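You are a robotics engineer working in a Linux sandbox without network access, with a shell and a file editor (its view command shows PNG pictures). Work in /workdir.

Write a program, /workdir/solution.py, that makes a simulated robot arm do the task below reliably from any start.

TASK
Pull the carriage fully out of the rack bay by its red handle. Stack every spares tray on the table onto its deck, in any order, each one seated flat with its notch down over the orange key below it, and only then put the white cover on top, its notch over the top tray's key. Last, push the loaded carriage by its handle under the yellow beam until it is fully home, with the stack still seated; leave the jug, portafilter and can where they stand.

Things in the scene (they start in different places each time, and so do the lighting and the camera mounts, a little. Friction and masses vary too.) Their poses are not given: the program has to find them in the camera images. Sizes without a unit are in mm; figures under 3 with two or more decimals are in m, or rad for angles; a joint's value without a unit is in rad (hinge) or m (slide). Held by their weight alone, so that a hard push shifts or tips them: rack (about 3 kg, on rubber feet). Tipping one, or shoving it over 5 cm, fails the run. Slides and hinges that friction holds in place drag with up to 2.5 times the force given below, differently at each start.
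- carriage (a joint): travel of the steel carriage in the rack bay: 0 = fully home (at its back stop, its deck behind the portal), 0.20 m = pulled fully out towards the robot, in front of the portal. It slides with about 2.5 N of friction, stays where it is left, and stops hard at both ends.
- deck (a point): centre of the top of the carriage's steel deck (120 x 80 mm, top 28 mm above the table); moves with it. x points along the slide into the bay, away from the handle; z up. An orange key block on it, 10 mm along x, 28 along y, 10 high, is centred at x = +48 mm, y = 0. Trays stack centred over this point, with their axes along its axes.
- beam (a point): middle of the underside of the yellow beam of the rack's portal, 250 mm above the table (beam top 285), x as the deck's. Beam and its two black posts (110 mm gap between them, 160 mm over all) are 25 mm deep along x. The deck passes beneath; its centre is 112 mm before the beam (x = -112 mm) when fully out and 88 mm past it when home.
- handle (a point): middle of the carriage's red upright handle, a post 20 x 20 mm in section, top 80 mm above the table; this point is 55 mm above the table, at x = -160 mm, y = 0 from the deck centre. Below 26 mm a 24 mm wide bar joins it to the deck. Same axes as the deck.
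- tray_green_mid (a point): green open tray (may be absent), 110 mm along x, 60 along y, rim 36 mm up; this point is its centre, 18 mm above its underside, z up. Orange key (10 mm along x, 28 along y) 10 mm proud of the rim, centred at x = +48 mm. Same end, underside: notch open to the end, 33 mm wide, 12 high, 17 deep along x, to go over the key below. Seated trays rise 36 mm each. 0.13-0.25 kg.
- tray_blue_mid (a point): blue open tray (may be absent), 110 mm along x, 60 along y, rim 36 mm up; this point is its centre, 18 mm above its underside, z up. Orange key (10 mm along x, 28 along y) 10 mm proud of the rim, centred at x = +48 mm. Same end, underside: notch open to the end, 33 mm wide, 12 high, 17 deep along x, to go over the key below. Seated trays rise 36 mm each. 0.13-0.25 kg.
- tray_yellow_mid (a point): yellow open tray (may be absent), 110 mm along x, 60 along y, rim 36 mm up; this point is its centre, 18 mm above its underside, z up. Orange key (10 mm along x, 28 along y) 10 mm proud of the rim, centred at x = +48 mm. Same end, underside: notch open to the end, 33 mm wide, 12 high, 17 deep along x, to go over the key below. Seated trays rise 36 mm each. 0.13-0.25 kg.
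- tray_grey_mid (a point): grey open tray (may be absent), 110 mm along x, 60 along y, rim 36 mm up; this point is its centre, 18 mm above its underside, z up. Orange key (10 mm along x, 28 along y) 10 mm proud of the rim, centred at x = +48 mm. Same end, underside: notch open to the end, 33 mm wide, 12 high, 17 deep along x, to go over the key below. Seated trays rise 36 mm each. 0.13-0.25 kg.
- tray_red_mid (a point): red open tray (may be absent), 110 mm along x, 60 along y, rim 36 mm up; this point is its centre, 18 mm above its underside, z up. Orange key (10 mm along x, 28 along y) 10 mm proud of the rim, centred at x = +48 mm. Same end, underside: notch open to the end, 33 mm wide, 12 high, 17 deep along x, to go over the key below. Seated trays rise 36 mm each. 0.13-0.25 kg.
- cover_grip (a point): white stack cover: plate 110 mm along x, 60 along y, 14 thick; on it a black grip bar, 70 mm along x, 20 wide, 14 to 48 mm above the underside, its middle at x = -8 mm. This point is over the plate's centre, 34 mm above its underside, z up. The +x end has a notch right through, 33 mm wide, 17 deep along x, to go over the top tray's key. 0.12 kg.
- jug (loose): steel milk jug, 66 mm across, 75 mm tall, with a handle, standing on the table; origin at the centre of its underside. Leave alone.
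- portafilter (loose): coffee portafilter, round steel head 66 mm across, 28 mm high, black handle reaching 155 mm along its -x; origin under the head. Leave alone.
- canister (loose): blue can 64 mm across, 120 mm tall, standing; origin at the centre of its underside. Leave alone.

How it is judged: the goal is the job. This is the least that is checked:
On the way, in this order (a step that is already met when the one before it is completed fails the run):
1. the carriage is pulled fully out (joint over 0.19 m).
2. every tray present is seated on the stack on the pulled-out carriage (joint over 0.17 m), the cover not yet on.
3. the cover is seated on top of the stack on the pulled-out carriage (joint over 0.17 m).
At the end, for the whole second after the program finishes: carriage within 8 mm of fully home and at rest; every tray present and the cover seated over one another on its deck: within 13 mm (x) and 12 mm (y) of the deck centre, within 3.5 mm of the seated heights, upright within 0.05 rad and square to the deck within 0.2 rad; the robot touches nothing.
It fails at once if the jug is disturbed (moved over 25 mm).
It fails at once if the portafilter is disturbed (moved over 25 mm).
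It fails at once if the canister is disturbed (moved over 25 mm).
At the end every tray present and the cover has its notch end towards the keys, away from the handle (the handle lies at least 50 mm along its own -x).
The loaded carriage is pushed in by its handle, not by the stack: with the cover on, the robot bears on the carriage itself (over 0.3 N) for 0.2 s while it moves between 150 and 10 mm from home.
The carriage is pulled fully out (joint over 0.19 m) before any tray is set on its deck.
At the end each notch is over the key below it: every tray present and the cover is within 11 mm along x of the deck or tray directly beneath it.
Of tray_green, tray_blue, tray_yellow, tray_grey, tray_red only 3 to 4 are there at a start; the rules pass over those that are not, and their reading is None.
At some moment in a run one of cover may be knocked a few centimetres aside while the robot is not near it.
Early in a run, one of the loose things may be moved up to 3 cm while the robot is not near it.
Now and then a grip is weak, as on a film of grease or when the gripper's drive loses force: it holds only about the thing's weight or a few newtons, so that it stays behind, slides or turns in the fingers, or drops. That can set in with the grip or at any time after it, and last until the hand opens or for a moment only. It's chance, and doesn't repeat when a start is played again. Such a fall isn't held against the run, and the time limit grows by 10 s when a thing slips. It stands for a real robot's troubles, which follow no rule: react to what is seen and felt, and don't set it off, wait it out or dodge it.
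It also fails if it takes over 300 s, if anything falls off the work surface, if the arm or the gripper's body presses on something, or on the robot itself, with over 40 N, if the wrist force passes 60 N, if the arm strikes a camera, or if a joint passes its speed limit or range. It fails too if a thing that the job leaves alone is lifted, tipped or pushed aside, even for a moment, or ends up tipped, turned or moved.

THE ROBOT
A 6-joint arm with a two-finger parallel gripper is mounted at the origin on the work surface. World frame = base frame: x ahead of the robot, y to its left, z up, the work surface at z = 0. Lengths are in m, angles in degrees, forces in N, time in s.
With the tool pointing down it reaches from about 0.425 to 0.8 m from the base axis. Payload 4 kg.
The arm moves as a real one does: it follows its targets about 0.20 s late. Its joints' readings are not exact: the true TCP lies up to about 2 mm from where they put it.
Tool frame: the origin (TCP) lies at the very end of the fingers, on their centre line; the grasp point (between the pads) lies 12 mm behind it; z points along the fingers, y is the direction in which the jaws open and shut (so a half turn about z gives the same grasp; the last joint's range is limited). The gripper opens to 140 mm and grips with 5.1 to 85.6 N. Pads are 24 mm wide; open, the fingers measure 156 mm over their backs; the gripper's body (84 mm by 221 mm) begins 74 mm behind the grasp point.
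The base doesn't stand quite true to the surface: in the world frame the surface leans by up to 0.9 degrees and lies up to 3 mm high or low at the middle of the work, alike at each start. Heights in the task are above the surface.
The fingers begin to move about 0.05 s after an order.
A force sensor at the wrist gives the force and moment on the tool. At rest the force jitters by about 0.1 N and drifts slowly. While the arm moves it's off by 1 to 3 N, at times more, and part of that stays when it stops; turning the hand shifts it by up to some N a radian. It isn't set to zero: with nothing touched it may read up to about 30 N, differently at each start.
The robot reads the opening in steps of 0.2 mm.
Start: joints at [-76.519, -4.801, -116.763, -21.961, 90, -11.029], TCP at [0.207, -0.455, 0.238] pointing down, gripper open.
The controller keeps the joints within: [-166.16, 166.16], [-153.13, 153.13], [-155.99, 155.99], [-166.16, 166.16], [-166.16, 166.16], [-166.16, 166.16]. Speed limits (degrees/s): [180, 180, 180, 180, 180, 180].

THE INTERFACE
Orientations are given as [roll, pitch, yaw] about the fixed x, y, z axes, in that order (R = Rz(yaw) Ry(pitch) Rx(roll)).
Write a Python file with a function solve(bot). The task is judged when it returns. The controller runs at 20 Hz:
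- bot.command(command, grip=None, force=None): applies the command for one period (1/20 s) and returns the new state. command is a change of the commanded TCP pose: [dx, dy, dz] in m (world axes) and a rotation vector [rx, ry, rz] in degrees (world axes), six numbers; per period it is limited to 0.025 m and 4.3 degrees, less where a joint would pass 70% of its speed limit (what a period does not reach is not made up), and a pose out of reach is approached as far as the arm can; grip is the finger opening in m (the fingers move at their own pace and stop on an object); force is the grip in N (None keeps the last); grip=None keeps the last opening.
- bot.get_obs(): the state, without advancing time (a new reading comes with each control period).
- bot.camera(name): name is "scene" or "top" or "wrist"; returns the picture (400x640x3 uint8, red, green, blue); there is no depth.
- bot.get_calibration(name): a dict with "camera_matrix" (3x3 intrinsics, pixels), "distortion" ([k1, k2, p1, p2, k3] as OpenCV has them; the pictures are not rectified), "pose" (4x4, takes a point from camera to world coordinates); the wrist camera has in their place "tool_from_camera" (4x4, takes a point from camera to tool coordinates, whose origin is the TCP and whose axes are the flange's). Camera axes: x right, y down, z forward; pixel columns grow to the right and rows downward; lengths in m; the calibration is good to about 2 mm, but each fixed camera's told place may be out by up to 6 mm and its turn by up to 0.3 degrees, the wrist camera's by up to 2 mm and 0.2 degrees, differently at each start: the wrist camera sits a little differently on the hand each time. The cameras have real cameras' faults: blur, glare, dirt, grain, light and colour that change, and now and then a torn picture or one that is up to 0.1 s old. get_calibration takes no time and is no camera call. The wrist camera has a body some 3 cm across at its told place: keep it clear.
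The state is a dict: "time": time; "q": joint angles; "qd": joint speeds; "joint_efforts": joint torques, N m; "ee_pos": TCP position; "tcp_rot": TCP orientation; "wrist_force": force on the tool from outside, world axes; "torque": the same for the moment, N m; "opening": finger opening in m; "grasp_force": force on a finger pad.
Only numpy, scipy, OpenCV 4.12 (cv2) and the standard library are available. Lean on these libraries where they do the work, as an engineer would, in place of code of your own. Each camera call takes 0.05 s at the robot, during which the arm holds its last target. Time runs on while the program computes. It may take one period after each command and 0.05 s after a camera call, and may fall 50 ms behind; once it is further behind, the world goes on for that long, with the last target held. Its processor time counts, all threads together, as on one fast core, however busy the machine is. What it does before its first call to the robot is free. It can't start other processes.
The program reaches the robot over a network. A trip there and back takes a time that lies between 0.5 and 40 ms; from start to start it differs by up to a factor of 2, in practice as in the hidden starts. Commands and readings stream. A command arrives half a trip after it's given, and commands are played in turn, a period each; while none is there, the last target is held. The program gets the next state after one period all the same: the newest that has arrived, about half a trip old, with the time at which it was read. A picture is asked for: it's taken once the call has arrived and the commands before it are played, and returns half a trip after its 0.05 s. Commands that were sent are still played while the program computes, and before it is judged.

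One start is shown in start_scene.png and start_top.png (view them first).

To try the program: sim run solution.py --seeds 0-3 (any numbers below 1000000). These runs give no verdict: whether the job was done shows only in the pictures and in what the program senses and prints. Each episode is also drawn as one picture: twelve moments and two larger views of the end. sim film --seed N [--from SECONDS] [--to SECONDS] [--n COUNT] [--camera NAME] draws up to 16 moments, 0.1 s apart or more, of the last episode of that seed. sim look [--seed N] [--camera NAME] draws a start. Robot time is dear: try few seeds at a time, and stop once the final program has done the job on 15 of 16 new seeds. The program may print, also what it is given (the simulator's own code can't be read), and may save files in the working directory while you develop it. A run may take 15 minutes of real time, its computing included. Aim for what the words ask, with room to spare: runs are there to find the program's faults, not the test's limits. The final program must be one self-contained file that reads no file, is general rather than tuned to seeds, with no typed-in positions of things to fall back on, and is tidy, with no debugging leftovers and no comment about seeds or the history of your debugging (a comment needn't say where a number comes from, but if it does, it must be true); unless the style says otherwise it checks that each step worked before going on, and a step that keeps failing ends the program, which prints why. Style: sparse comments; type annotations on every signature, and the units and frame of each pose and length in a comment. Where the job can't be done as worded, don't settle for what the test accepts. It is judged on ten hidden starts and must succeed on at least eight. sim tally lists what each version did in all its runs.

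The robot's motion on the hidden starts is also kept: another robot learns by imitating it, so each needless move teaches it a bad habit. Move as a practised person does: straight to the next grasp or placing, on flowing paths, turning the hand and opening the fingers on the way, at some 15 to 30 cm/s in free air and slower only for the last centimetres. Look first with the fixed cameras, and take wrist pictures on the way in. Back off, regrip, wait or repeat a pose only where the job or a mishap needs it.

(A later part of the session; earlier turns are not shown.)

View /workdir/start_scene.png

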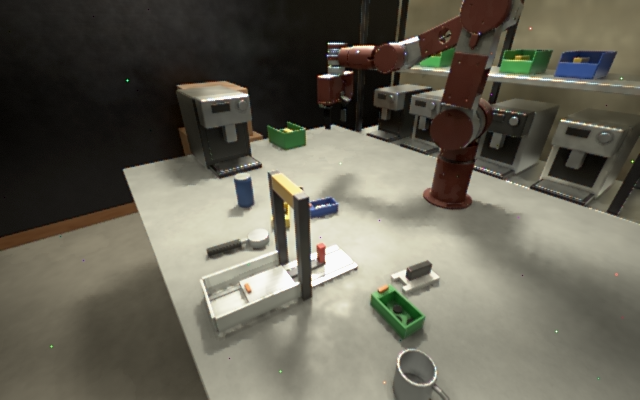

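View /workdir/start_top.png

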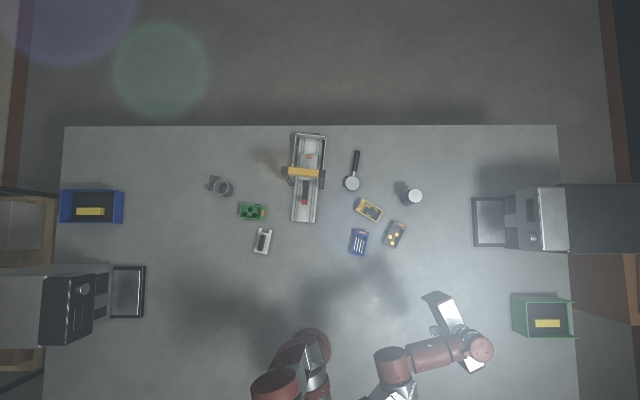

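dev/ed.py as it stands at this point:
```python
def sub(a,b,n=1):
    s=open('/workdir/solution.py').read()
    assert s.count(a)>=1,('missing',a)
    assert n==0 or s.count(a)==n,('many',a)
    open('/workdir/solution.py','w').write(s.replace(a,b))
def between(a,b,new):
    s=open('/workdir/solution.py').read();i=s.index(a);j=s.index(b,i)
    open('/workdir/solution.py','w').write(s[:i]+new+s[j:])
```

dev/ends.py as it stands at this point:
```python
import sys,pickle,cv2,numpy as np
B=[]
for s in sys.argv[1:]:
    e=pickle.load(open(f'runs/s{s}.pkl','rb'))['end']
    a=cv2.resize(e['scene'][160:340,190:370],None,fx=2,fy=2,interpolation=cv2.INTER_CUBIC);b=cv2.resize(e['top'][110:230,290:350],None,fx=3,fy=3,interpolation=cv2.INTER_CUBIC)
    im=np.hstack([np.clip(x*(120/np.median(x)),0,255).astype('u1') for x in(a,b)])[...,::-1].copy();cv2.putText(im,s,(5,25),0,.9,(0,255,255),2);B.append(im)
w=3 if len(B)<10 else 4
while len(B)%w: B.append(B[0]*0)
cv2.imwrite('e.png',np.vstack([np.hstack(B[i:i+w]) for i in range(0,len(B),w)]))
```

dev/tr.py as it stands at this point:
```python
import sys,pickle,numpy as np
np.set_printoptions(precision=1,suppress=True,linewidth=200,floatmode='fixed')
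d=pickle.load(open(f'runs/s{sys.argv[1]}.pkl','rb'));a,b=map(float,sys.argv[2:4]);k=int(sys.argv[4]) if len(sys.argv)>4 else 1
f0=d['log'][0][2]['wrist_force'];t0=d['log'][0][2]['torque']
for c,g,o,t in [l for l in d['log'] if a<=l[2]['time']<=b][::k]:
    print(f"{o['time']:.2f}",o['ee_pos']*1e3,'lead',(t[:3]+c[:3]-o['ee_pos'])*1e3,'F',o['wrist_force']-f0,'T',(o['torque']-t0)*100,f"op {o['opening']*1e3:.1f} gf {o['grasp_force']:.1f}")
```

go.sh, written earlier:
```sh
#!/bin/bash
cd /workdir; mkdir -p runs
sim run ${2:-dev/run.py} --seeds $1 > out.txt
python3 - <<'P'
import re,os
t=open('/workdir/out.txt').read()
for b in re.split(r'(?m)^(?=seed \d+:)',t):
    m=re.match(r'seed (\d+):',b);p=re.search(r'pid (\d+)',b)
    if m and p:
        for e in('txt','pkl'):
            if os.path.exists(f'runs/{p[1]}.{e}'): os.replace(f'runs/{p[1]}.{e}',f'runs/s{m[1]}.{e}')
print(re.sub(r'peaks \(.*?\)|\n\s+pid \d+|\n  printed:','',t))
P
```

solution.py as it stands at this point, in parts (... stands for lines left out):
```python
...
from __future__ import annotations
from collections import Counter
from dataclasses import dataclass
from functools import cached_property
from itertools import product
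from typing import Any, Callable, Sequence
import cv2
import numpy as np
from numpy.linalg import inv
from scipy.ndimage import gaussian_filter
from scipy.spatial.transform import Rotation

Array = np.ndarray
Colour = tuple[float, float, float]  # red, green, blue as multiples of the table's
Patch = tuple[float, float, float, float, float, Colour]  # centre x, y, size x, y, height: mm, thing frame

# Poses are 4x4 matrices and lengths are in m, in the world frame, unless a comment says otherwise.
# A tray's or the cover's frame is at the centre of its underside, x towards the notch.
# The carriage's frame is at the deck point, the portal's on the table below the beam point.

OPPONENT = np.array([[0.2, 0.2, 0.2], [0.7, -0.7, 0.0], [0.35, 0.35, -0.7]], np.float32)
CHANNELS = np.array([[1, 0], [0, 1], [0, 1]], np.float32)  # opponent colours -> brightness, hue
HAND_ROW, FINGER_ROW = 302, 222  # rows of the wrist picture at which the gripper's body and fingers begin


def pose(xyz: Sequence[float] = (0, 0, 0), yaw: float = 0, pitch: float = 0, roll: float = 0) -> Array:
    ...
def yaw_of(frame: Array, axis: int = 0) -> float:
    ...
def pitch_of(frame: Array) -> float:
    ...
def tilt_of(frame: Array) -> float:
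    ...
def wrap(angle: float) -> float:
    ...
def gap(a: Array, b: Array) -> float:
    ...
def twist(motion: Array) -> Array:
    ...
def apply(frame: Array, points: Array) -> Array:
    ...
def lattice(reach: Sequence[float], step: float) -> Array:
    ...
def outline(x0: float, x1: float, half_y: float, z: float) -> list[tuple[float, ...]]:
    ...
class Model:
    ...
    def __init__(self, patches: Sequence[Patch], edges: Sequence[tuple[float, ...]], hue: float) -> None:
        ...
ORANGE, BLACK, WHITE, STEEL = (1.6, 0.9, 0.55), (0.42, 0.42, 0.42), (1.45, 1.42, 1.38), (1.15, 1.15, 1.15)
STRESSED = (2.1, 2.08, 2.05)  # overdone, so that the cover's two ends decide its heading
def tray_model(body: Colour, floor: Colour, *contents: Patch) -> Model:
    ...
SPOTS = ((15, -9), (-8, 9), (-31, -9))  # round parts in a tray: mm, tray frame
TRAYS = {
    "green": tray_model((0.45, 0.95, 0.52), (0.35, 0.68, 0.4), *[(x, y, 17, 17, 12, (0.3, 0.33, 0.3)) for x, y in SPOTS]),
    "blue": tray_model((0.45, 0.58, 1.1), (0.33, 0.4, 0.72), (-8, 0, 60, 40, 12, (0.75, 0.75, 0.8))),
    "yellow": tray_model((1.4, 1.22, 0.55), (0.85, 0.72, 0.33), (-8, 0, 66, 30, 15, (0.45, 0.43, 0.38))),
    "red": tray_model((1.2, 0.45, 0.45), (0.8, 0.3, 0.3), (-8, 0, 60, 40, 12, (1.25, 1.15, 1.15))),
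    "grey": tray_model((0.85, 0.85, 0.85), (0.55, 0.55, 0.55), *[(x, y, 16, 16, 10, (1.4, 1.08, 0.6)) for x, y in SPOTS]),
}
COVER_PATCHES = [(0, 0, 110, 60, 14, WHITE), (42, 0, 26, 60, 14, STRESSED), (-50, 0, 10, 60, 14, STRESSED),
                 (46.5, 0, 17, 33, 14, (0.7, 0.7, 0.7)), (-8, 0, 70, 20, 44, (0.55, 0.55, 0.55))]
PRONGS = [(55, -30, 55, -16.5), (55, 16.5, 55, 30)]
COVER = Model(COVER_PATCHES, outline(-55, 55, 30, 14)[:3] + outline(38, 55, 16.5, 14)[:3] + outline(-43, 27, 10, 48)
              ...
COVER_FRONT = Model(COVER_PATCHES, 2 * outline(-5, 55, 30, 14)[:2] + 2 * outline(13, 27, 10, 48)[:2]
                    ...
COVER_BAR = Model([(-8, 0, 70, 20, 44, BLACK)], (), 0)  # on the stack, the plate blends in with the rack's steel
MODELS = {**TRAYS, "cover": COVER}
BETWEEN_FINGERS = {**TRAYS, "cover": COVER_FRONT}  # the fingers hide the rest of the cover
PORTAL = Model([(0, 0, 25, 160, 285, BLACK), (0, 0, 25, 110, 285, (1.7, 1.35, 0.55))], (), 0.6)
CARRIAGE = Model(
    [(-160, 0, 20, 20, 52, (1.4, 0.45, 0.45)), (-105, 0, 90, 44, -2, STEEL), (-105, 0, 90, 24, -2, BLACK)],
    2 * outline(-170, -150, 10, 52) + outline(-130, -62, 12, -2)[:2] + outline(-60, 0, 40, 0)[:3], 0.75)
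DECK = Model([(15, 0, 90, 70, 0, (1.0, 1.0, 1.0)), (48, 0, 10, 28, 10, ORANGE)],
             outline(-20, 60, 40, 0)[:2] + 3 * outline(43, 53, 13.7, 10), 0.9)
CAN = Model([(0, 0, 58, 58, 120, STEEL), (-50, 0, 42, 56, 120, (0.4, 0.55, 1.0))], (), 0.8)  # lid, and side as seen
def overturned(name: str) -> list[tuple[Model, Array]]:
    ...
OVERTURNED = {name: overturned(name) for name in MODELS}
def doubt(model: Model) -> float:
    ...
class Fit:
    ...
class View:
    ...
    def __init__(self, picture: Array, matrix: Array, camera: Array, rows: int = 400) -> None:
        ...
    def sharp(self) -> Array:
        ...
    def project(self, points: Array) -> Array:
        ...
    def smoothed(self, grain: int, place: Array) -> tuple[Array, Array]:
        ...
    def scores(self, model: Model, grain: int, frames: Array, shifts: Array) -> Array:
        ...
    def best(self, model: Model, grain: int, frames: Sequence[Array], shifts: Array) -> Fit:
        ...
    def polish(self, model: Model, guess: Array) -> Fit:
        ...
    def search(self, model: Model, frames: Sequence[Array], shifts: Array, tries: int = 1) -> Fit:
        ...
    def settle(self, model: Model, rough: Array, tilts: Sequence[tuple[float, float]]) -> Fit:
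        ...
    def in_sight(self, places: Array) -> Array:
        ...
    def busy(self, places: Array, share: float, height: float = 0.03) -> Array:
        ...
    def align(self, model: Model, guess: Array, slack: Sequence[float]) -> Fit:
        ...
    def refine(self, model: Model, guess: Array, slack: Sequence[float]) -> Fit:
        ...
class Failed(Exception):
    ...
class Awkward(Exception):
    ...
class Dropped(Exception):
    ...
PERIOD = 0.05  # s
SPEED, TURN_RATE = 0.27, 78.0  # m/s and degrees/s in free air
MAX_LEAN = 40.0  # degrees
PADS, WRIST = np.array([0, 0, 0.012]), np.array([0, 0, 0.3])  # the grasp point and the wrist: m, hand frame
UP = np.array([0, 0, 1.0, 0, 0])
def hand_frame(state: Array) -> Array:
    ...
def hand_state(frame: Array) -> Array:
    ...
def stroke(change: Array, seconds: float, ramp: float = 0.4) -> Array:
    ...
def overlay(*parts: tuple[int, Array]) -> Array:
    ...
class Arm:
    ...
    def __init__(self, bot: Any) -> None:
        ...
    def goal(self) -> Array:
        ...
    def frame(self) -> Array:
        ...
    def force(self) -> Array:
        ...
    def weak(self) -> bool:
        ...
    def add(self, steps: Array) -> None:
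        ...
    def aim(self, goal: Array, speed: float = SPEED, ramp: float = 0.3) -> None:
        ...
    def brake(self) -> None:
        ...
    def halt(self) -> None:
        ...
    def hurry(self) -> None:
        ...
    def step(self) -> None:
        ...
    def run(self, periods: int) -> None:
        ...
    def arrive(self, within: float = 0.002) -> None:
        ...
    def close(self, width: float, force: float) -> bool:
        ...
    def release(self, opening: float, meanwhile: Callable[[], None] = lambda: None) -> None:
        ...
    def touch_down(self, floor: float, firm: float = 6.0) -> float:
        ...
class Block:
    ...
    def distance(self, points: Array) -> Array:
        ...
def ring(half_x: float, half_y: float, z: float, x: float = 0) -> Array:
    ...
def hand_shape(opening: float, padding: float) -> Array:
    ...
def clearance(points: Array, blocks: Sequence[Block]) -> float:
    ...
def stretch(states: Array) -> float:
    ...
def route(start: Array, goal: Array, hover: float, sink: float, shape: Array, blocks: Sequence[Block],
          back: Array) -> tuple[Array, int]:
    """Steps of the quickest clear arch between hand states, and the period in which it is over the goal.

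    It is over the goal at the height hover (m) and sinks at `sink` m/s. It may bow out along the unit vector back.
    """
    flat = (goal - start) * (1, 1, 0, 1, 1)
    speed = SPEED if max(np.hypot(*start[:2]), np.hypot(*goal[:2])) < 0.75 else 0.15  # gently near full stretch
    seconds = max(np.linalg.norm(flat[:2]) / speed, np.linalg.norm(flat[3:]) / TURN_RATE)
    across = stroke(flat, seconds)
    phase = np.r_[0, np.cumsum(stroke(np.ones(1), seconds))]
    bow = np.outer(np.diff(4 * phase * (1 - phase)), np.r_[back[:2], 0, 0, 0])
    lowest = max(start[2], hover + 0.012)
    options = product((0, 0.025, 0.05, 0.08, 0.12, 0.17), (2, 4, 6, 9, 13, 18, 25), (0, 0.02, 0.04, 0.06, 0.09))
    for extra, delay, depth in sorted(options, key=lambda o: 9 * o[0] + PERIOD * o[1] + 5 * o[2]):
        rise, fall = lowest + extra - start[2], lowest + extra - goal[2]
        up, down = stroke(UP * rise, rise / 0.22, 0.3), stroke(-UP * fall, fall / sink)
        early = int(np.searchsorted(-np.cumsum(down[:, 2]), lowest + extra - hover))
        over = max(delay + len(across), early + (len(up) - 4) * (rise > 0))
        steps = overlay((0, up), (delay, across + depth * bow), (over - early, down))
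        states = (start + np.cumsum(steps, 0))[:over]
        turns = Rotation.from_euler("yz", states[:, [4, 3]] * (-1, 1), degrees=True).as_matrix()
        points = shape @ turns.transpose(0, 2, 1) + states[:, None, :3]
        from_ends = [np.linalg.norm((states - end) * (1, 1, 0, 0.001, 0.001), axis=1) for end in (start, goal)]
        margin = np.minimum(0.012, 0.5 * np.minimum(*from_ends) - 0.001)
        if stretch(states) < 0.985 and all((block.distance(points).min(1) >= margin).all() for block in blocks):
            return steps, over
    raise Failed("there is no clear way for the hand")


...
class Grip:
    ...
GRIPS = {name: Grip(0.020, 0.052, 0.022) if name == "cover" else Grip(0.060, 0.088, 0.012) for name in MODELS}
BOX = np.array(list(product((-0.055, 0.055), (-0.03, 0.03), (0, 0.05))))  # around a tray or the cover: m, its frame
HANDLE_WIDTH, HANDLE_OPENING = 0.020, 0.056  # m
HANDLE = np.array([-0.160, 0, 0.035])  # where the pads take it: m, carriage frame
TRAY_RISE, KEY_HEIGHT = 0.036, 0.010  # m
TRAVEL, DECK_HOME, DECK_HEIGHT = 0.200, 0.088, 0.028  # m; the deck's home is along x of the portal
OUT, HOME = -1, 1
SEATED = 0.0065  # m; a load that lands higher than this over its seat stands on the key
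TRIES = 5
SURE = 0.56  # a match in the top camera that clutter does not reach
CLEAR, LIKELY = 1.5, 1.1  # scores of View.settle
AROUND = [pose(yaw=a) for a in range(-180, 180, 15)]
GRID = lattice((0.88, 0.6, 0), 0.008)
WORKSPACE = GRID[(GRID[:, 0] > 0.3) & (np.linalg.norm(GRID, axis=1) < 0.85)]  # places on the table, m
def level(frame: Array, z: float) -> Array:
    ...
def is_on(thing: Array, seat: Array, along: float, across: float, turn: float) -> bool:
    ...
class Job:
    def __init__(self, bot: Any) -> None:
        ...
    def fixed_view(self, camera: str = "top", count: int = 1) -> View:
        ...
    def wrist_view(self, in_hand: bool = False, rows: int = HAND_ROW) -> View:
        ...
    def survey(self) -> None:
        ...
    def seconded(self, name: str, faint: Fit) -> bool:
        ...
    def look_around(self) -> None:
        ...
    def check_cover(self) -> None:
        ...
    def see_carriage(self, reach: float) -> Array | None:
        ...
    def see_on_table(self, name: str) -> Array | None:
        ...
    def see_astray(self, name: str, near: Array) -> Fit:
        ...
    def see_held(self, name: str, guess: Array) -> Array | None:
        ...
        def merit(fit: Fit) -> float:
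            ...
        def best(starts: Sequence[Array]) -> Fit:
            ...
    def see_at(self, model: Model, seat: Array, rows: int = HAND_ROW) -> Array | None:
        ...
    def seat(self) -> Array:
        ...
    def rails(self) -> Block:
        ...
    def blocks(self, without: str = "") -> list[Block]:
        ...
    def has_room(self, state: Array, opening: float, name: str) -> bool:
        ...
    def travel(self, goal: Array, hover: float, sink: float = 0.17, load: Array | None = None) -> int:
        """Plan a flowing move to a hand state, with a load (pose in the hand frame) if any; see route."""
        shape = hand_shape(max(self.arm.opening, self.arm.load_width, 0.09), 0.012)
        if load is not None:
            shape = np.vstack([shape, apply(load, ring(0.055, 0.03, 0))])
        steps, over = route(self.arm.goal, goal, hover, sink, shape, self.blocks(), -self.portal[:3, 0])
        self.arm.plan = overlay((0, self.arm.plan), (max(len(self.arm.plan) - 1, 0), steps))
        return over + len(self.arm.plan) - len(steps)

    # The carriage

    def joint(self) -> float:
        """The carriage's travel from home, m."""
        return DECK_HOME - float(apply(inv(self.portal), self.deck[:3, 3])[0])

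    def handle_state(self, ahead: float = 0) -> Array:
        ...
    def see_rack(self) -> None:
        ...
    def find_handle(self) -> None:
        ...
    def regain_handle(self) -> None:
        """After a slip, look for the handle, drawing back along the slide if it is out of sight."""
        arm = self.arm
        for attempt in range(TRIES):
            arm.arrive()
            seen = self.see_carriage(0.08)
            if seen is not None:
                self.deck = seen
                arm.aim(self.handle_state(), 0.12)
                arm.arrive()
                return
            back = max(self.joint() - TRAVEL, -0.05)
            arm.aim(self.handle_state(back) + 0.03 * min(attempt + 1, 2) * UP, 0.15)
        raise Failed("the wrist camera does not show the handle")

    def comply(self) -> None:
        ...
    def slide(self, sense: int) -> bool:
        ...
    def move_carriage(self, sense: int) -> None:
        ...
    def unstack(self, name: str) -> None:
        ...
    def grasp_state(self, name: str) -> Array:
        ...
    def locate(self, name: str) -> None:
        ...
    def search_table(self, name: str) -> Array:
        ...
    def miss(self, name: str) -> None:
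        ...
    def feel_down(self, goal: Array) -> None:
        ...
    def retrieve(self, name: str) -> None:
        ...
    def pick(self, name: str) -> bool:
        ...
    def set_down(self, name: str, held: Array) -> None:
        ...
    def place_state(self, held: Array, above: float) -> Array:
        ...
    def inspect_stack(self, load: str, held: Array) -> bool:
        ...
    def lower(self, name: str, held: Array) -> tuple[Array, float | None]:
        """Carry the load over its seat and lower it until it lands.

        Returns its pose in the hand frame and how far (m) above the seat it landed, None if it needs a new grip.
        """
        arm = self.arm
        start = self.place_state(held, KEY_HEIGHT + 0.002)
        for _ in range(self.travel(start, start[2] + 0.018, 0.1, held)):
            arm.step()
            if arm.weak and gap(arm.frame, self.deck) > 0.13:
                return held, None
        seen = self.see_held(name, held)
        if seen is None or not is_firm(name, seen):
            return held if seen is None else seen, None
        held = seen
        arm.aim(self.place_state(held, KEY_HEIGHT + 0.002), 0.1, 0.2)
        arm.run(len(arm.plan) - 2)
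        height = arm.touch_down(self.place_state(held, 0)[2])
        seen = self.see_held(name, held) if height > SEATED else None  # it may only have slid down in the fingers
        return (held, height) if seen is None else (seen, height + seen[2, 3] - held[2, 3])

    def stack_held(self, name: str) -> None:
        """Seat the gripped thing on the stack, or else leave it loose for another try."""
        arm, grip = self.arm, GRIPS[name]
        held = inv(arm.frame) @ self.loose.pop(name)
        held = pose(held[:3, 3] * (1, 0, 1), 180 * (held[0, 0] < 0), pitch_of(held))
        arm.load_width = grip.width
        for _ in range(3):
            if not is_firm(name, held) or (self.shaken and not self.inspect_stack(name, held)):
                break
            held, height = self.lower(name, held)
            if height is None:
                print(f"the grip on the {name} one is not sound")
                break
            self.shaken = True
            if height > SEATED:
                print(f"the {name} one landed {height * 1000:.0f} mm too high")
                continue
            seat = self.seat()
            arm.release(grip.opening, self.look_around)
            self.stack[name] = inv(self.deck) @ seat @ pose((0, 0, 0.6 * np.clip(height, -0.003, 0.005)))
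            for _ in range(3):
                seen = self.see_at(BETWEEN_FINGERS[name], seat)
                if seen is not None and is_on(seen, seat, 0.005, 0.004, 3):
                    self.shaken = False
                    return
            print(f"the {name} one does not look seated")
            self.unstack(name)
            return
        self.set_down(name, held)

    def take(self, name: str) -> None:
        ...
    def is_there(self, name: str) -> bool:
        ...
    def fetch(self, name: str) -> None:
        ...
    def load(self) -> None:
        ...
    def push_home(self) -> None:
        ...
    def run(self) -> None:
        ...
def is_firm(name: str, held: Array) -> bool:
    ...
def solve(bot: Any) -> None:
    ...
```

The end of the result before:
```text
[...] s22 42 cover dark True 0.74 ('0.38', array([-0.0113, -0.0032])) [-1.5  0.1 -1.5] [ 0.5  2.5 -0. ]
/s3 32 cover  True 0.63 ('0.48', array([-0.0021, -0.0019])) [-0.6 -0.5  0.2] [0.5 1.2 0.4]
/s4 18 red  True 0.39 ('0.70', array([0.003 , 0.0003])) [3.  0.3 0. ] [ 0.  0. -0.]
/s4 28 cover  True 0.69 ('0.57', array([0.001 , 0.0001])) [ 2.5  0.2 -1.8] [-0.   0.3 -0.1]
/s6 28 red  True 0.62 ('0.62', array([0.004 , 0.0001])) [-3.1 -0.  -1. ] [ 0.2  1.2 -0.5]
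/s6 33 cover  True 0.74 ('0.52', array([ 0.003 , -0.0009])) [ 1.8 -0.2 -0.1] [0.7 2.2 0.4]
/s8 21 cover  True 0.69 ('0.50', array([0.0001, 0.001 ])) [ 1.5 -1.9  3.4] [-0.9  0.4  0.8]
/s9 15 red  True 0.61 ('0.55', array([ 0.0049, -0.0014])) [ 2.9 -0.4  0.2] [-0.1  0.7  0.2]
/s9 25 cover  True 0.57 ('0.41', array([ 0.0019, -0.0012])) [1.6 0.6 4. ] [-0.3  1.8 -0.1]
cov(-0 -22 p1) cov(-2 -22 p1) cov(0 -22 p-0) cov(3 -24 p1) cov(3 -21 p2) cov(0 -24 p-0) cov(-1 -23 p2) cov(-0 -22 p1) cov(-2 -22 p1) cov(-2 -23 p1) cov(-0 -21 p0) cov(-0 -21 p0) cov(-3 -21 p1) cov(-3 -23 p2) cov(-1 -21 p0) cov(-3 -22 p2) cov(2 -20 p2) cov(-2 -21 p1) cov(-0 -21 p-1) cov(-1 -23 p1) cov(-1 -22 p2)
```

```bash
cd /workdir && python3 - <<'E' && python3 -c "import solution" && dev/go.sh 1,8 dev/inject.py && for a in "1 44" "8 39"; do set -- $a; echo == $1; grep -v "search \[\|refine \[\|settle \[\|travel\|fetch\|take \[\|look_around" runs/s$1.txt | awk -v t=$2 '$1>t' | cut -c1-190; done
import sys;sys.path.insert(0,'dev')
from ed import *
sub("is_on(seen, seat, 0.005, 0.004, 3)","is_on(seen, seat, 0.0065, 0.004, 3)")
E
```

```text
seed 1: ran (53.14 s, 1.43 s of it while the program computed)
  : {'wrist_N': 31.16, 'joint_speed': 0.62}
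    45.7 the cover does not look seated any more
    51.6 stopped: there is no clear way for the hand
seed 8: ran (51.62 s, 1.09 s of it while the program computed)
  : {'wrist_N': 28.03, 'joint_speed': 0.6}
    39.7 the cover does not look seated any more
    49.9 done: green, yellow, blue, cover stacked and the carriage home
seed 1 drawn, picture: /workdir/pics/film_47_1.png
seed 8 drawn, picture: /workdir/pics/film_47_8.png
2 run

== 1
 45.68 move_carriage ['1'] -> None
 45.68 push_home [] -> None
 45.68 PRINT the cover does not look seated any more
 45.68 unstack ['cover'] -> None
 45.68 check_cover [] -> None
 47.91 see_astray ['cover'] -> [1.54] (773.4 27.5 172.4 | r0.1 p-1.7 y31.09)
 47.91 locate ['cover'] -> None
 51.25 feel_down [] -> None
 51.60 pick ['cover'] -> True
 51.60 PRINT stopped: there is no clear way for the hand
== 8
 39.73 move_carriage ['1'] -> None
 39.73 push_home [] -> None
 39.73 PRINT the cover does not look seated any more
 39.73 unstack ['cover'] -> None
 39.73 check_cover [] -> None
 42.26 see_astray ['cover'] -> [1.54] (800.0 65.5 134.9 | r-0.6 p1.0 y-13.21)
 42.26 locate ['cover'] -> None
 45.50 feel_down [] -> None
 45.90 pick ['cover'] -> True
 47.40 see_held ['cover'] -> (-2.4 0.0 -20.1 | r-0.3 p1.7 y-0.33)
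 47.40 see_at ['222'] -> (796.9 49.5 99.8 | r-0.2 p0.6 y4.79)
 47.40 inspect_stack ['cover'] -> True
 48.58 see_held ['cover'] -> (-0.3 0.0 -19.7 | r-0.3 p-0.4 y-0.29)
 49.73 lower ['cover'] -> (-0.3 0.0 -19.7 | r-0.3 p-0.4 y-0.29), 0.0004 seat (796.9 49.5 136.5 | r0.0 p0.0 y4.79) hand (798.5 49.6 156.6 | r-0.0 p-0.2 y4.79)
 49.93 see_at [] -> (797.2 49.2 137.0 | r-0.4 p1.7 y4.84)
 49.93 stack_held ['cover'] -> None
 49.93 load [] -> None
 49.93 PRINT done: green, yellow, blue, cover stacked and the carriage home
```

```bash
cd /workdir && cat > dev/e13.py <<'E'
import sys;sys.path.insert(0,'dev')
from ed import *
between('''        shape = hand_shape(max(self.arm.opening''','''    # The carriage''','''        arm = self.arm
        carried = np.zeros((0, 3)) if load is None else apply(load, ring(0.055, 0.03, 0))
        for padding in (0.012, 0):
            shape = np.vstack([hand_shape(max(arm.opening, arm.load_width, 0.09), padding), carried])
            way = route(arm.goal, goal, hover, sink, shape, self.blocks(), -self.portal[:3, 0])
            if way is not None:
                steps, over = way
                arm.plan = overlay((0, arm.plan), (max(len(arm.plan) - 1, 0), steps))
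                return over + len(arm.plan) - len(steps)
        raise Failed("there is no clear way for the hand")

''')
sub('''            return steps, over
    raise Failed("there is no clear way for the hand")
''','''            return steps, over
    return None
''')
sub("back: Array) -> tuple[Array, int]:","back: Array) -> tuple[Array, int] | None:")
sub('''            if not is_firm(name, held) or (self.shaken and not self.inspect_stack(name, held)):
                break
''','''            inspect = self.shaken and self.joint() > TRAVEL / 2  # behind the portal there is no room for it
            if not is_firm(name, held) or (inspect and not self.inspect_stack(name, held)):
                break
''')
E
python3 dev/e13.py && python3 -c "import solution" && dev/go.sh 1,3 dev/inject.py && dev/go.sh 30-33 && python3 dev/ends.py 1 3 30 31 32 33
```

View /workdir/e.png

```text
seed 1: ran (54.38 s, 1.68 s of it while the program computed)
  : {'wrist_N': 29.5, 'joint_speed': 0.62}
    11.2 the grip on the grey one is not sound
    46.6 the cover does not look seated any more
    52.8 stopped: there is no clear way for the hand
seed 3: ran (55.56 s, 2.66 s of it while the program computed)
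  : {'wrist_N': 30.0, 'joint_speed': 0.61}
    45.4 the cover does not look seated any more
    53.9 stopped: there is no clear way for the hand
seed 1 drawn, picture: /workdir/pics/film_49_1.png
seed 3 drawn, picture: /workdir/pics/film_49_3.png
2 run

seed 30: ran (41.74 s, 0.74 s of it while the program computed)
  : {'wrist_N': 19.18, 'joint_speed': 0.48}
    17.0 the blue one has slipped out of the fingers
    40.0 done: yellow, blue, red, cover stacked and the carriage home
seed 31: ran (45.33 s, 0.65 s of it while the program computed)
  : {'wrist_N': 17.93, 'joint_speed': 0.46}
    16.8 the grip on the blue one is not sound
    43.6 done: grey, blue, yellow, red, cover stacked and the carriage home
seed 32: ran (51.36 s, 1.2 s of it while the program computed)
  : {'wrist_N': 32.27, 'joint_speed': 0.57}
    33.6 missed the cover one
    49.6 done: yellow, green, blue, cover stacked and the carriage home
seed 33: ran (40.49 s, 0.68 s of it while the program computed)
  : {'wrist_N': 22.42, 'joint_speed': 0.39}
    10.6 the grip on the yellow one is not sound
    29.6 the grip on the cover one is not sound
    38.7 done: yellow, red, grey, cover stacked and the carriage home
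seed 30 drawn, picture: /workdir/pics/film_53_30.png
seed 31 drawn, picture: /workdir/pics/film_53_31.png
seed 32 drawn, picture: /workdir/pics/film_53_32.png
seed 33 drawn, picture: /workdir/pics/film_53_33.png
4 run
```

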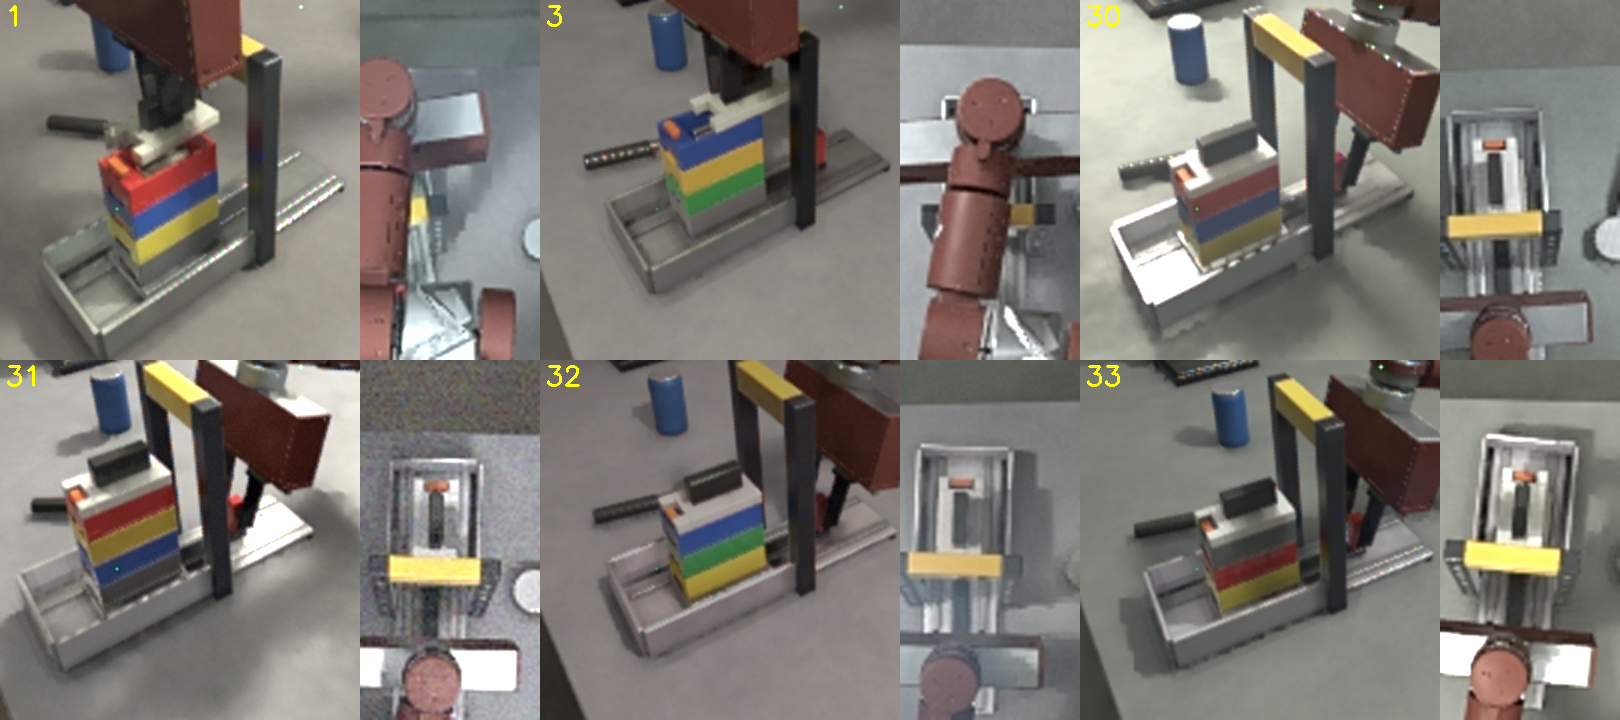

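```bash
cd /workdir && for a in "1 46 60" "3 45 60" "32 30 44" "31 15 20" "33 9 13" "33 28 32"; do set -- $a; echo == $1; grep -v "refine \[\|settle \[\|fetch\|take \[\|look_around" runs/s$1.txt | awk -v t=$2 -v u=$3 '$1>t && $1<u' | cut -c1-150; done; grep -h "search \['cover" runs/s32.txt | head -5; python3 dev/tr.py 31 16.3 18.2 2;python3 dev/tr.py 33 29.1 30.6 2
```

```text
== 1
 46.57 move_carriage ['1'] -> None
 46.57 push_home [] -> None
 46.57     pic30 search ['cover'] [0.53] (804.1 44.2 173.0 | r0.0 p0.0 y18.36) 0.004s
 46.57     pic31 search ['cover'] [0.53] (804.1 44.2 173.0 | r0.0 p0.0 y18.36) 0.008s
 46.57     pic32 search ['cover'] [0.54] (804.1 44.2 173.0 | r0.0 p0.0 y18.36) 0.008s
 46.57 PRINT the cover does not look seated any more
 46.57 unstack ['cover'] -> None
 46.57 check_cover [] -> None
 46.57 travel [] -> 32
 48.74     pic33 search ['cover'] [0.54] (877.1 123.2 0.0 | r0.0 p0.0 y-170.40) 0.057s
 48.74     pic33 search ['cover'] [0.65] (775.0 27.5 172.8 | r0.0 p0.0 y31.30) 0.020s
 48.74     pic33 search ['cover'] [0.75] (676.1 83.2 0.0 | r0.0 p0.0 y-19.40) 0.060s
 48.74     pic33 search ['cover'] [0.53] (734.0 42.5 172.8 | r0.0 p0.0 y43.60) 0.028s
 48.74     pic33 search ['cover'] [0.73] (882.1 163.2 0.0 | r0.0 p0.0 y7.00) 0.076s
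 48.74     pic33 search ['cover'] [0.56] (764.0 111.5 172.8 | r0.0 p0.0 y38.30) 0.028s
 48.74     pic33 search ['cover'] [0.80] (772.1 -95.8 0.0 | r0.0 p0.0 y-31.30) 0.069s
 48.74     pic33 search ['cover'] [0.57] (758.0 105.5 172.8 | r0.0 p0.0 y-146.00) 0.024s
 48.74 see_astray ['cover'] -> [1.49] (773.0 27.7 169.6 | r0.7 p3.3 y31.04)
 48.74 locate ['cover'] -> None
 48.74 travel [] -> 13
 52.49 feel_down [] -> None
 52.84 pick ['cover'] -> True
 52.84 PRINT stopped: there is no clear way for the hand
== 3
 45.40 move_carriage ['1'] -> None
 45.40 push_home [] -> None
 45.40     pic28 search ['cover'] [0.40] (790.4 -17.4 172.7 | r0.0 p0.0 y-7.74) 0.004s
 45.40     pic29 search ['cover'] [0.40] (790.4 -17.4 172.7 | r0.0 p0.0 y-7.74) 0.004s
 45.40     pic30 search ['cover'] [0.40] (790.4 -17.4 172.7 | r0.0 p0.0 y-7.74) 0.008s
 45.40 PRINT the cover does not look seated any more
 45.40 unstack ['cover'] -> None
 45.40 check_cover [] -> None
 45.40 travel [] -> 33
 47.64     pic31 search ['cover'] [0.44] (868.4 49.6 0.0 | r0.0 p0.0 y-176.00) 0.068s
 47.64     pic31 search ['cover'] [0.56] (735.4 -15.4 172.9 | r0.0 p0.0 y7.00) 0.020s
 47.64     pic31 search ['cover'] [0.66] (816.4 -130.4 0.0 | r0.0 p0.0 y174.70) 0.060s
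 47.64     pic31 search ['cover'] [0.44] (747.4 -14.4 172.9 | r0.0 p0.0 y-173.30) 0.024s
 47.64     pic31 search ['cover'] [0.77] (848.4 -131.4 0.0 | r0.0 p0.0 y-176.00) 0.064s
 47.64     pic31 search ['cover'] [0.53] (841.4 14.6 172.9 | r0.0 p0.0 y-62.70) 0.028s
 47.64     pic31 search ['cover'] [0.78] (865.4 -129.4 0.0 | r0.0 p0.0 y4.00) 0.076s
 47.64     pic31 search ['cover'] [0.59] (837.4 23.6 172.9 | r0.0 p0.0 y112.00) 0.024s
 47.64 see_astray ['cover'] -> [1.32] (736.3 -13.9 173.0 | r-0.0 p-0.8 y4.84)
 47.64 travel [] -> 13
 49.68     pic32 search ['cover'] [0.50] (720.3 42.1 0.0 | r0.0 p0.0 y9.30) 0.055s
 49.68     pic32 search ['cover'] [0.65] (733.4 -15.4 172.9 | r0.0 p0.0 y5.30) 0.024s
 49.68     pic32 search ['cover'] [0.68] (632.3 -73.9 0.0 | r0.0 p0.0 y58.70) 0.062s
 49.68     pic32 search ['cover'] [0.39] (764.4 47.6 172.9 | r0.0 p0.0 y-39.70) 0.020s
 49.68     pic32 search ['cover'] [0.67] (841.3 -131.9 0.0 | r0.0 p0.0 y-176.00) 0.071s
 49.68     pic32 search ['cover'] [0.57] (720.4 -56.4 172.9 | r0.0 p0.0 y-170.30) 0.024s
 49.68     pic32 search ['cover'] [0.66] (849.3 -132.9 0.0 | r0.0 p0.0 y-1.30) 0.071s
 49.68     pic32 search ['cover'] [0.52] (732.4 -53.4 172.9 | r0.0 p0.0 y8.30) 0.024s
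 49.68 see_astray ['cover'] -> [1.29] (735.1 -14.0 172.8 | r-0.1 p0.3 y4.39)
 49.68 locate ['cover'] -> None
 49.68 travel [] -> 17
 53.55 feel_down [] -> None
 53.90 pick ['cover'] -> True
 53.90 PRINT stopped: there is no clear way for the hand
== 32
 30.57     pic19 search ['cover'] [0.53] (500.1 230.7 0.0 | r0.0 p0.0 y-116.90) 0.016s
 30.57 see_on_table ['cover'] -> (492.8 230.9 0.0 | r0.0 p0.0 y-116.46)
 30.57 travel [] -> 59
 33.65     pic20 search ['cover'] [0.51] (556.8 242.9 0.0 | r0.0 p0.0 y37.54) 0.019s
 33.65 see_on_table ['cover'] -> (556.8 242.9 0.0 | r0.0 p0.0 y37.54)
 33.65 pick ['cover'] -> False
 33.65 PRINT missed the cover one
 33.93 travel [] -> 39
 35.98     pic23 search ['cover'] [0.70] (452.0 278.0 0.0 | r0.0 p0.0 y-80.30) 0.155s
 35.98     pic23 search ['cover'] [0.56] (603.0 22.5 136.1 | r0.0 p0.0 y178.60) 0.016s
 35.98     pic23 search ['cover'] [0.80] (400.0 137.0 0.0 | r0.0 p0.0 y-94.00) 0.096s
 35.98     pic23 search ['cover'] [0.70] (714.0 124.0 0.0 | r0.0 p0.0 y30.00) 0.111s
 35.98     pic23 search ['cover'] [0.70] (491.0 272.0 0.0 | r0.0 p0.0 y99.70) 0.109s
 35.98 search_table ['cover'] -> (452.0 278.0 0.0 | r0.0 p0.0 y-80.30)
 35.98 miss ['cover'] -> None
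 35.98 travel [] -> 29
 38.44     pic24 search ['cover'] [0.70] (452.0 277.0 0.0 | r0.0 p0.0 y-79.00) 0.060s
 38.44 see_astray ['cover'] -> [1.63] (453.0 275.6 0.4 | r-1.4 p0.2 y-80.19)
 38.44 locate ['cover'] -> None
 38.44 travel [] -> 29
 40.20     pic25 search ['cover'] [0.61] (453.0 275.6 0.0 | r0.0 p0.0 y-80.19) 0.020s
 40.20 see_on_table ['cover'] -> (454.1 274.5 0.0 | r0.0 p0.0 y-81.06)
 41.43 pick ['cover'] -> True
 41.43 travel [] -> 32
 43.08 see_held ['cover'] -> (0.7 0.0 -22.5 | r-0.3 p0.2 y0.01)
== 31
 15.40     pic10 search ['blue'] [0.85] (452.3 206.8 0.0 | r0.0 p0.0 y47.60) 0.019s
 15.40 see_on_table ['blue'] -> (451.4 206.2 0.0 | r0.0 p0.0 y47.15)
 16.58 pick ['blue'] -> True
 16.58 travel [] -> 30
 16.78 lower ['blue'] -> (-1.1 0.0 -13.6 | r0.0 p0.1 y0.00), None seat (612.2 -24.9 64.4 | r0.0 p0.0 y-0.30) hand (452.5 206.3 13.4 | r-0.0 p-0.1 y47.
 16.78 PRINT the grip on the blue one is not sound
 17.18 set_down ['blue'] -> None
 17.18 stack_held ['blue'] -> None
 17.48 pick ['blue'] -> True
 17.48 travel [] -> 30
 19.03 see_held ['blue'] -> (-0.5 0.0 -13.4 | r-0.0 p-0.4 y-0.08)
== 33
  9.19     pic6 search ['yellow'] [0.84] (486.9 366.7 0.0 | r0.0 p0.0 y69.60) 0.020s
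  9.19 see_on_table ['yellow'] -> (487.3 367.4 0.0 | r0.0 p0.0 y69.48)
 10.32 pick ['yellow'] -> True
 10.32 travel [] -> 38
 10.57 lower ['yellow'] -> (-0.5 0.0 -13.5 | r0.0 p0.1 y0.00), None seat (598.8 5.5 28.0 | r0.0 p0.0 y-4.12) hand (487.5 367.2 13.5 | r0.1 p0.1 y69.46
 10.57 PRINT the grip on the yellow one is not sound
 10.97 set_down ['yellow'] -> None
 10.97 stack_held ['yellow'] -> None
 11.28 pick ['yellow'] -> True
 11.28 travel [] -> 38
== 33
 28.27     pic18 search ['cover'] [0.80] (489.9 -222.3 0.0 | r0.0 p0.0 y-73.60) 0.016s
 28.27 see_on_table ['cover'] -> (490.0 -223.1 0.0 | r0.0 p0.0 y-72.92)
 29.50 pick ['cover'] -> True
 29.50 travel [] -> 28
 29.65 lower ['cover'] -> (-1.2 -0.0 -23.9 | r0.0 p0.2 y0.00), None seat (598.8 5.5 135.9 | r0.0 p0.0 y-4.12) hand (491.2 -223.5 23.5 | r0.1 p-0.1 y-7
 29.65 PRINT the grip on the cover one is not sound
 30.05 set_down ['cover'] -> None
 30.05 stack_held ['cover'] -> None
 30.40 pick ['cover'] -> True
 30.40 travel [] -> 28
 31.98 see_held ['cover'] -> (-1.5 0.0 -23.2 | r0.1 p0.0 y0.33)
  0.00     pic2 search ['cover'] [0.78] (469.0 237.0 0.0 | r0.0 p0.0 y-80.30) 0.103s
 13.78     pic8 search ['cover'] [0.74] (472.1 230.7 0.0 | r0.0 p0.0 y-80.30) 0.017s
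 20.27     pic12 search ['cover'] [0.75] (472.1 230.7 0.0 | r0.0 p0.0 y-80.30) 0.016s
 26.01     pic16 search ['cover'] [0.76] (472.1 230.7 0.0 | r0.0 p0.0 y-80.30) 0.016s
 27.93     pic18 search ['cover'] [0.51] (532.1 294.7 0.0 | r0.0 p0.0 y68.40) 0.016s
16.33 [452.6 205.8  14.6] lead [-1.2  0.4 -2.6] F [-0.9 -0.0 -0.3] T [ -0.2   1.8 -25.9] op 87.9 gf 0.0
16.43 [452.7 206.1  13.9] lead [-1.3  0.1 -1.9] F [-0.9 -0.3  0.0] T [ -0.0   3.2 -25.7] op 78.9 gf 0.0
16.53 [452.6 206.4  13.6] lead [-1.2 -0.2 -1.6] F [-0.7 -0.4  1.7] T [  9.2  13.1 -27.1] op 59.9 gf 30.2
16.63 [452.8 206.4  13.6] lead [-1.4 -0.3 -1.0] F [-1.6 -0.8  3.1] T [ -3.9  34.0 -23.1] op 59.9 gf 30.0
16.73 [452.8 206.5  13.6] lead [-1.2 -0.6  6.9] F [-0.3 -0.5  1.4] T [  2.1   0.6 -26.7] op 59.9 gf 30.0
16.83 [451.4 205.9  14.0] lead [ 1.1  0.4 -0.5] F [-0.3 -0.5 -1.4] T [ -5.8  -5.7 -25.0] op 59.9 gf 4.1
16.93 [453.3 206.8  20.5] lead [-0.9 -0.5 -7.0] F [-0.4  1.1  3.6] T [ 11.3  -5.1 -25.5] op 68.9 gf 0.0
17.03 [452.8 206.1  17.2] lead [-0.4  0.1 -3.9] F [-0.9 -0.6 -1.3] T [ -3.5   3.8 -26.0] op 84.9 gf 0.0
17.13 [451.9 205.9  14.3] lead [-0.0 -0.3 -2.1] F [-0.6 -0.6 -0.4] T [ -4.1   2.2 -25.6] op 87.6 gf 0.0
17.23 [452.3 206.3  13.7] lead [-0.6 -0.8 -1.7] F [-1.1  0.1  0.0] T [  3.1   4.0 -25.1] op 87.9 gf 0.0
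17.33 [452.6 206.0  13.2] lead [-0.9 -0.5 -1.2] F [-0.8 -0.4  0.1] T [ -0.8   2.2 -25.7] op 78.9 gf 0.0
17.43 [452.7 206.0  13.0] lead [-0.9 -0.5 -1.0] F [-0.6 -0.3  1.4] T [  9.2   9.3 -28.4] op 59.9 gf 30.2
17.53 [452.7 205.9  13.0] lead [-0.9 -0.4 -0.4] F [-0.8  0.0  1.5] T [ 10.4  13.0 -27.5] op 59.9 gf 30.0
17.63 [452.7 205.9  13.0] lead [-0.7 -0.7  7.4] F [-0.3  0.3  1.4] T [ 16.2   1.6 -27.4] op 59.9 gf 30.0
17.73 [451.2 205.1  13.4] lead [ 3.9 -4.3 25.4] F [-0.7 -0.6 -3.0] T [ -4.5   3.0 -24.7] op 59.9 gf 30.0
17.83 [450.6 203.8  21.0] lead [ 13.8 -16.3  39.4] F [-1.5  0.3 -2.4] T [  5.9  10.4 -24.9] op 59.9 gf 30.0
17.93 [454.7 198.6  36.7] lead [ 24.0 -31.5  45.1] F [-1.5  0.8 -2.0] T [ 12.4  12.8 -24.5] op 59.9 gf 30.0
18.03 [464.0 186.6  56.2] lead [ 30.0 -41.5  46.5] F [-1.8  1.2 -2.1] T [  9.3   8.8 -23.3] op 59.9 gf 30.0
18.13 [477.2 169.1  77.0] lead [ 32.2 -45.9  39.4] F [-1.4 -0.6 -2.6] T [  3.8   6.0 -22.5] op 59.9 gf 30.0
29.10 [ 491.4 -223.2   27.0] lead [-1.4  0.1 -5.0] F [-0.2 -0.1 -0.4] T [ 3.1  1.8 -1.5] op 52.0 gf 0.0
29.20 [ 491.5 -223.4   25.2] lead [-1.6  0.4 -3.2] F [-0.2 -0.1 -0.1] T [ 2.7  1.3 -1.3] op 52.0 gf 0.0
29.30 [ 491.5 -223.6   24.4] lead [-1.5  0.5 -2.4] F [-0.0 -0.1  0.1] T [ 2.1  1.3 -1.2] op 44.4 gf 0.0
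29.40 [ 491.4 -223.7   23.9] lead [-1.4  0.6 -1.9] F [ 0.1 -0.0  0.1] T [ 2.3  1.0 -1.3] op 24.2 gf 0.0
29.50 [ 491.4 -223.8   23.9] lead [-1.4  0.7 -1.9] F [-0.5  0.2  2.5] T [ 6.1 23.9 -2.3] op 20.0 gf 29.9
29.60 [ 491.4 -223.8   23.9] lead [-1.4  0.7  1.1] F [-0.8  0.5  5.4] T [12.7 39.1 -2.7] op 20.0 gf 30.0
29.70 [ 490.6 -223.1   23.0] lead [ 0.6 -0.5  0.5] F [ 0.6 -0.5  0.5] T [-2.0 -5.9 -1.0] op 20.0 gf 9.7
29.80 [ 490.1 -222.5   24.6] lead [ 1.1 -1.0 -1.1] F [-0.2  0.1  0.4] T [ 5.9  3.3 -1.1] op 27.5 gf 0.0
29.90 [ 490.5 -223.2   24.6] lead [ 0.7 -0.1 -1.3] F [-0.4 -0.6 -0.4] T [-0.9  4.4 -1.0] op 46.3 gf 0.0
30.00 [ 490.9 -223.1   24.0] lead [ 0.1  0.6 -1.8] F [ 0.1 -0.0 -0.2] T [ 4.9 -0.4 -1.3] op 51.3 gf 0.0
30.10 [ 491.1 -223.4   23.7] lead [-0.3  1.0 -1.7] F [-0.1 -0.2 -0.1] T [ 2.6  0.9 -1.1] op 51.8 gf 0.0
30.20 [ 491.3 -223.0   23.1] lead [-0.5  0.6 -1.1] F [-0.1 -0.3 -0.1] T [ 2.5  1.2 -0.8] op 44.4 gf 0.0
30.30 [ 491.6 -222.8   22.9] lead [-0.7  0.4 -0.9] F [-0.1 -0.3 -0.0] T [ 2.9  1.0 -1.4] op 24.2 gf 0.0
30.40 [ 491.7 -222.8   22.9] lead [-0.8  0.4 -0.9] F [-0.1 -0.4  0.2] T [-3.3  7.2 -1.1] op 20.0 gf 29.9
30.50 [ 491.7 -222.8   22.9] lead [-0.8  0.4  2.0] F [ 0.1 -0.6  0.9] T [-6.5  4.3  0.1] op 20.0 gf 29.9
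30.60 [ 491.5 -222.6   22.9] lead [ 0.2  1.9 15.4] F [ 0.6 -0.5  0.4] T [-5.8 -6.3 -0.6] op 20.0 gf 29.9
```

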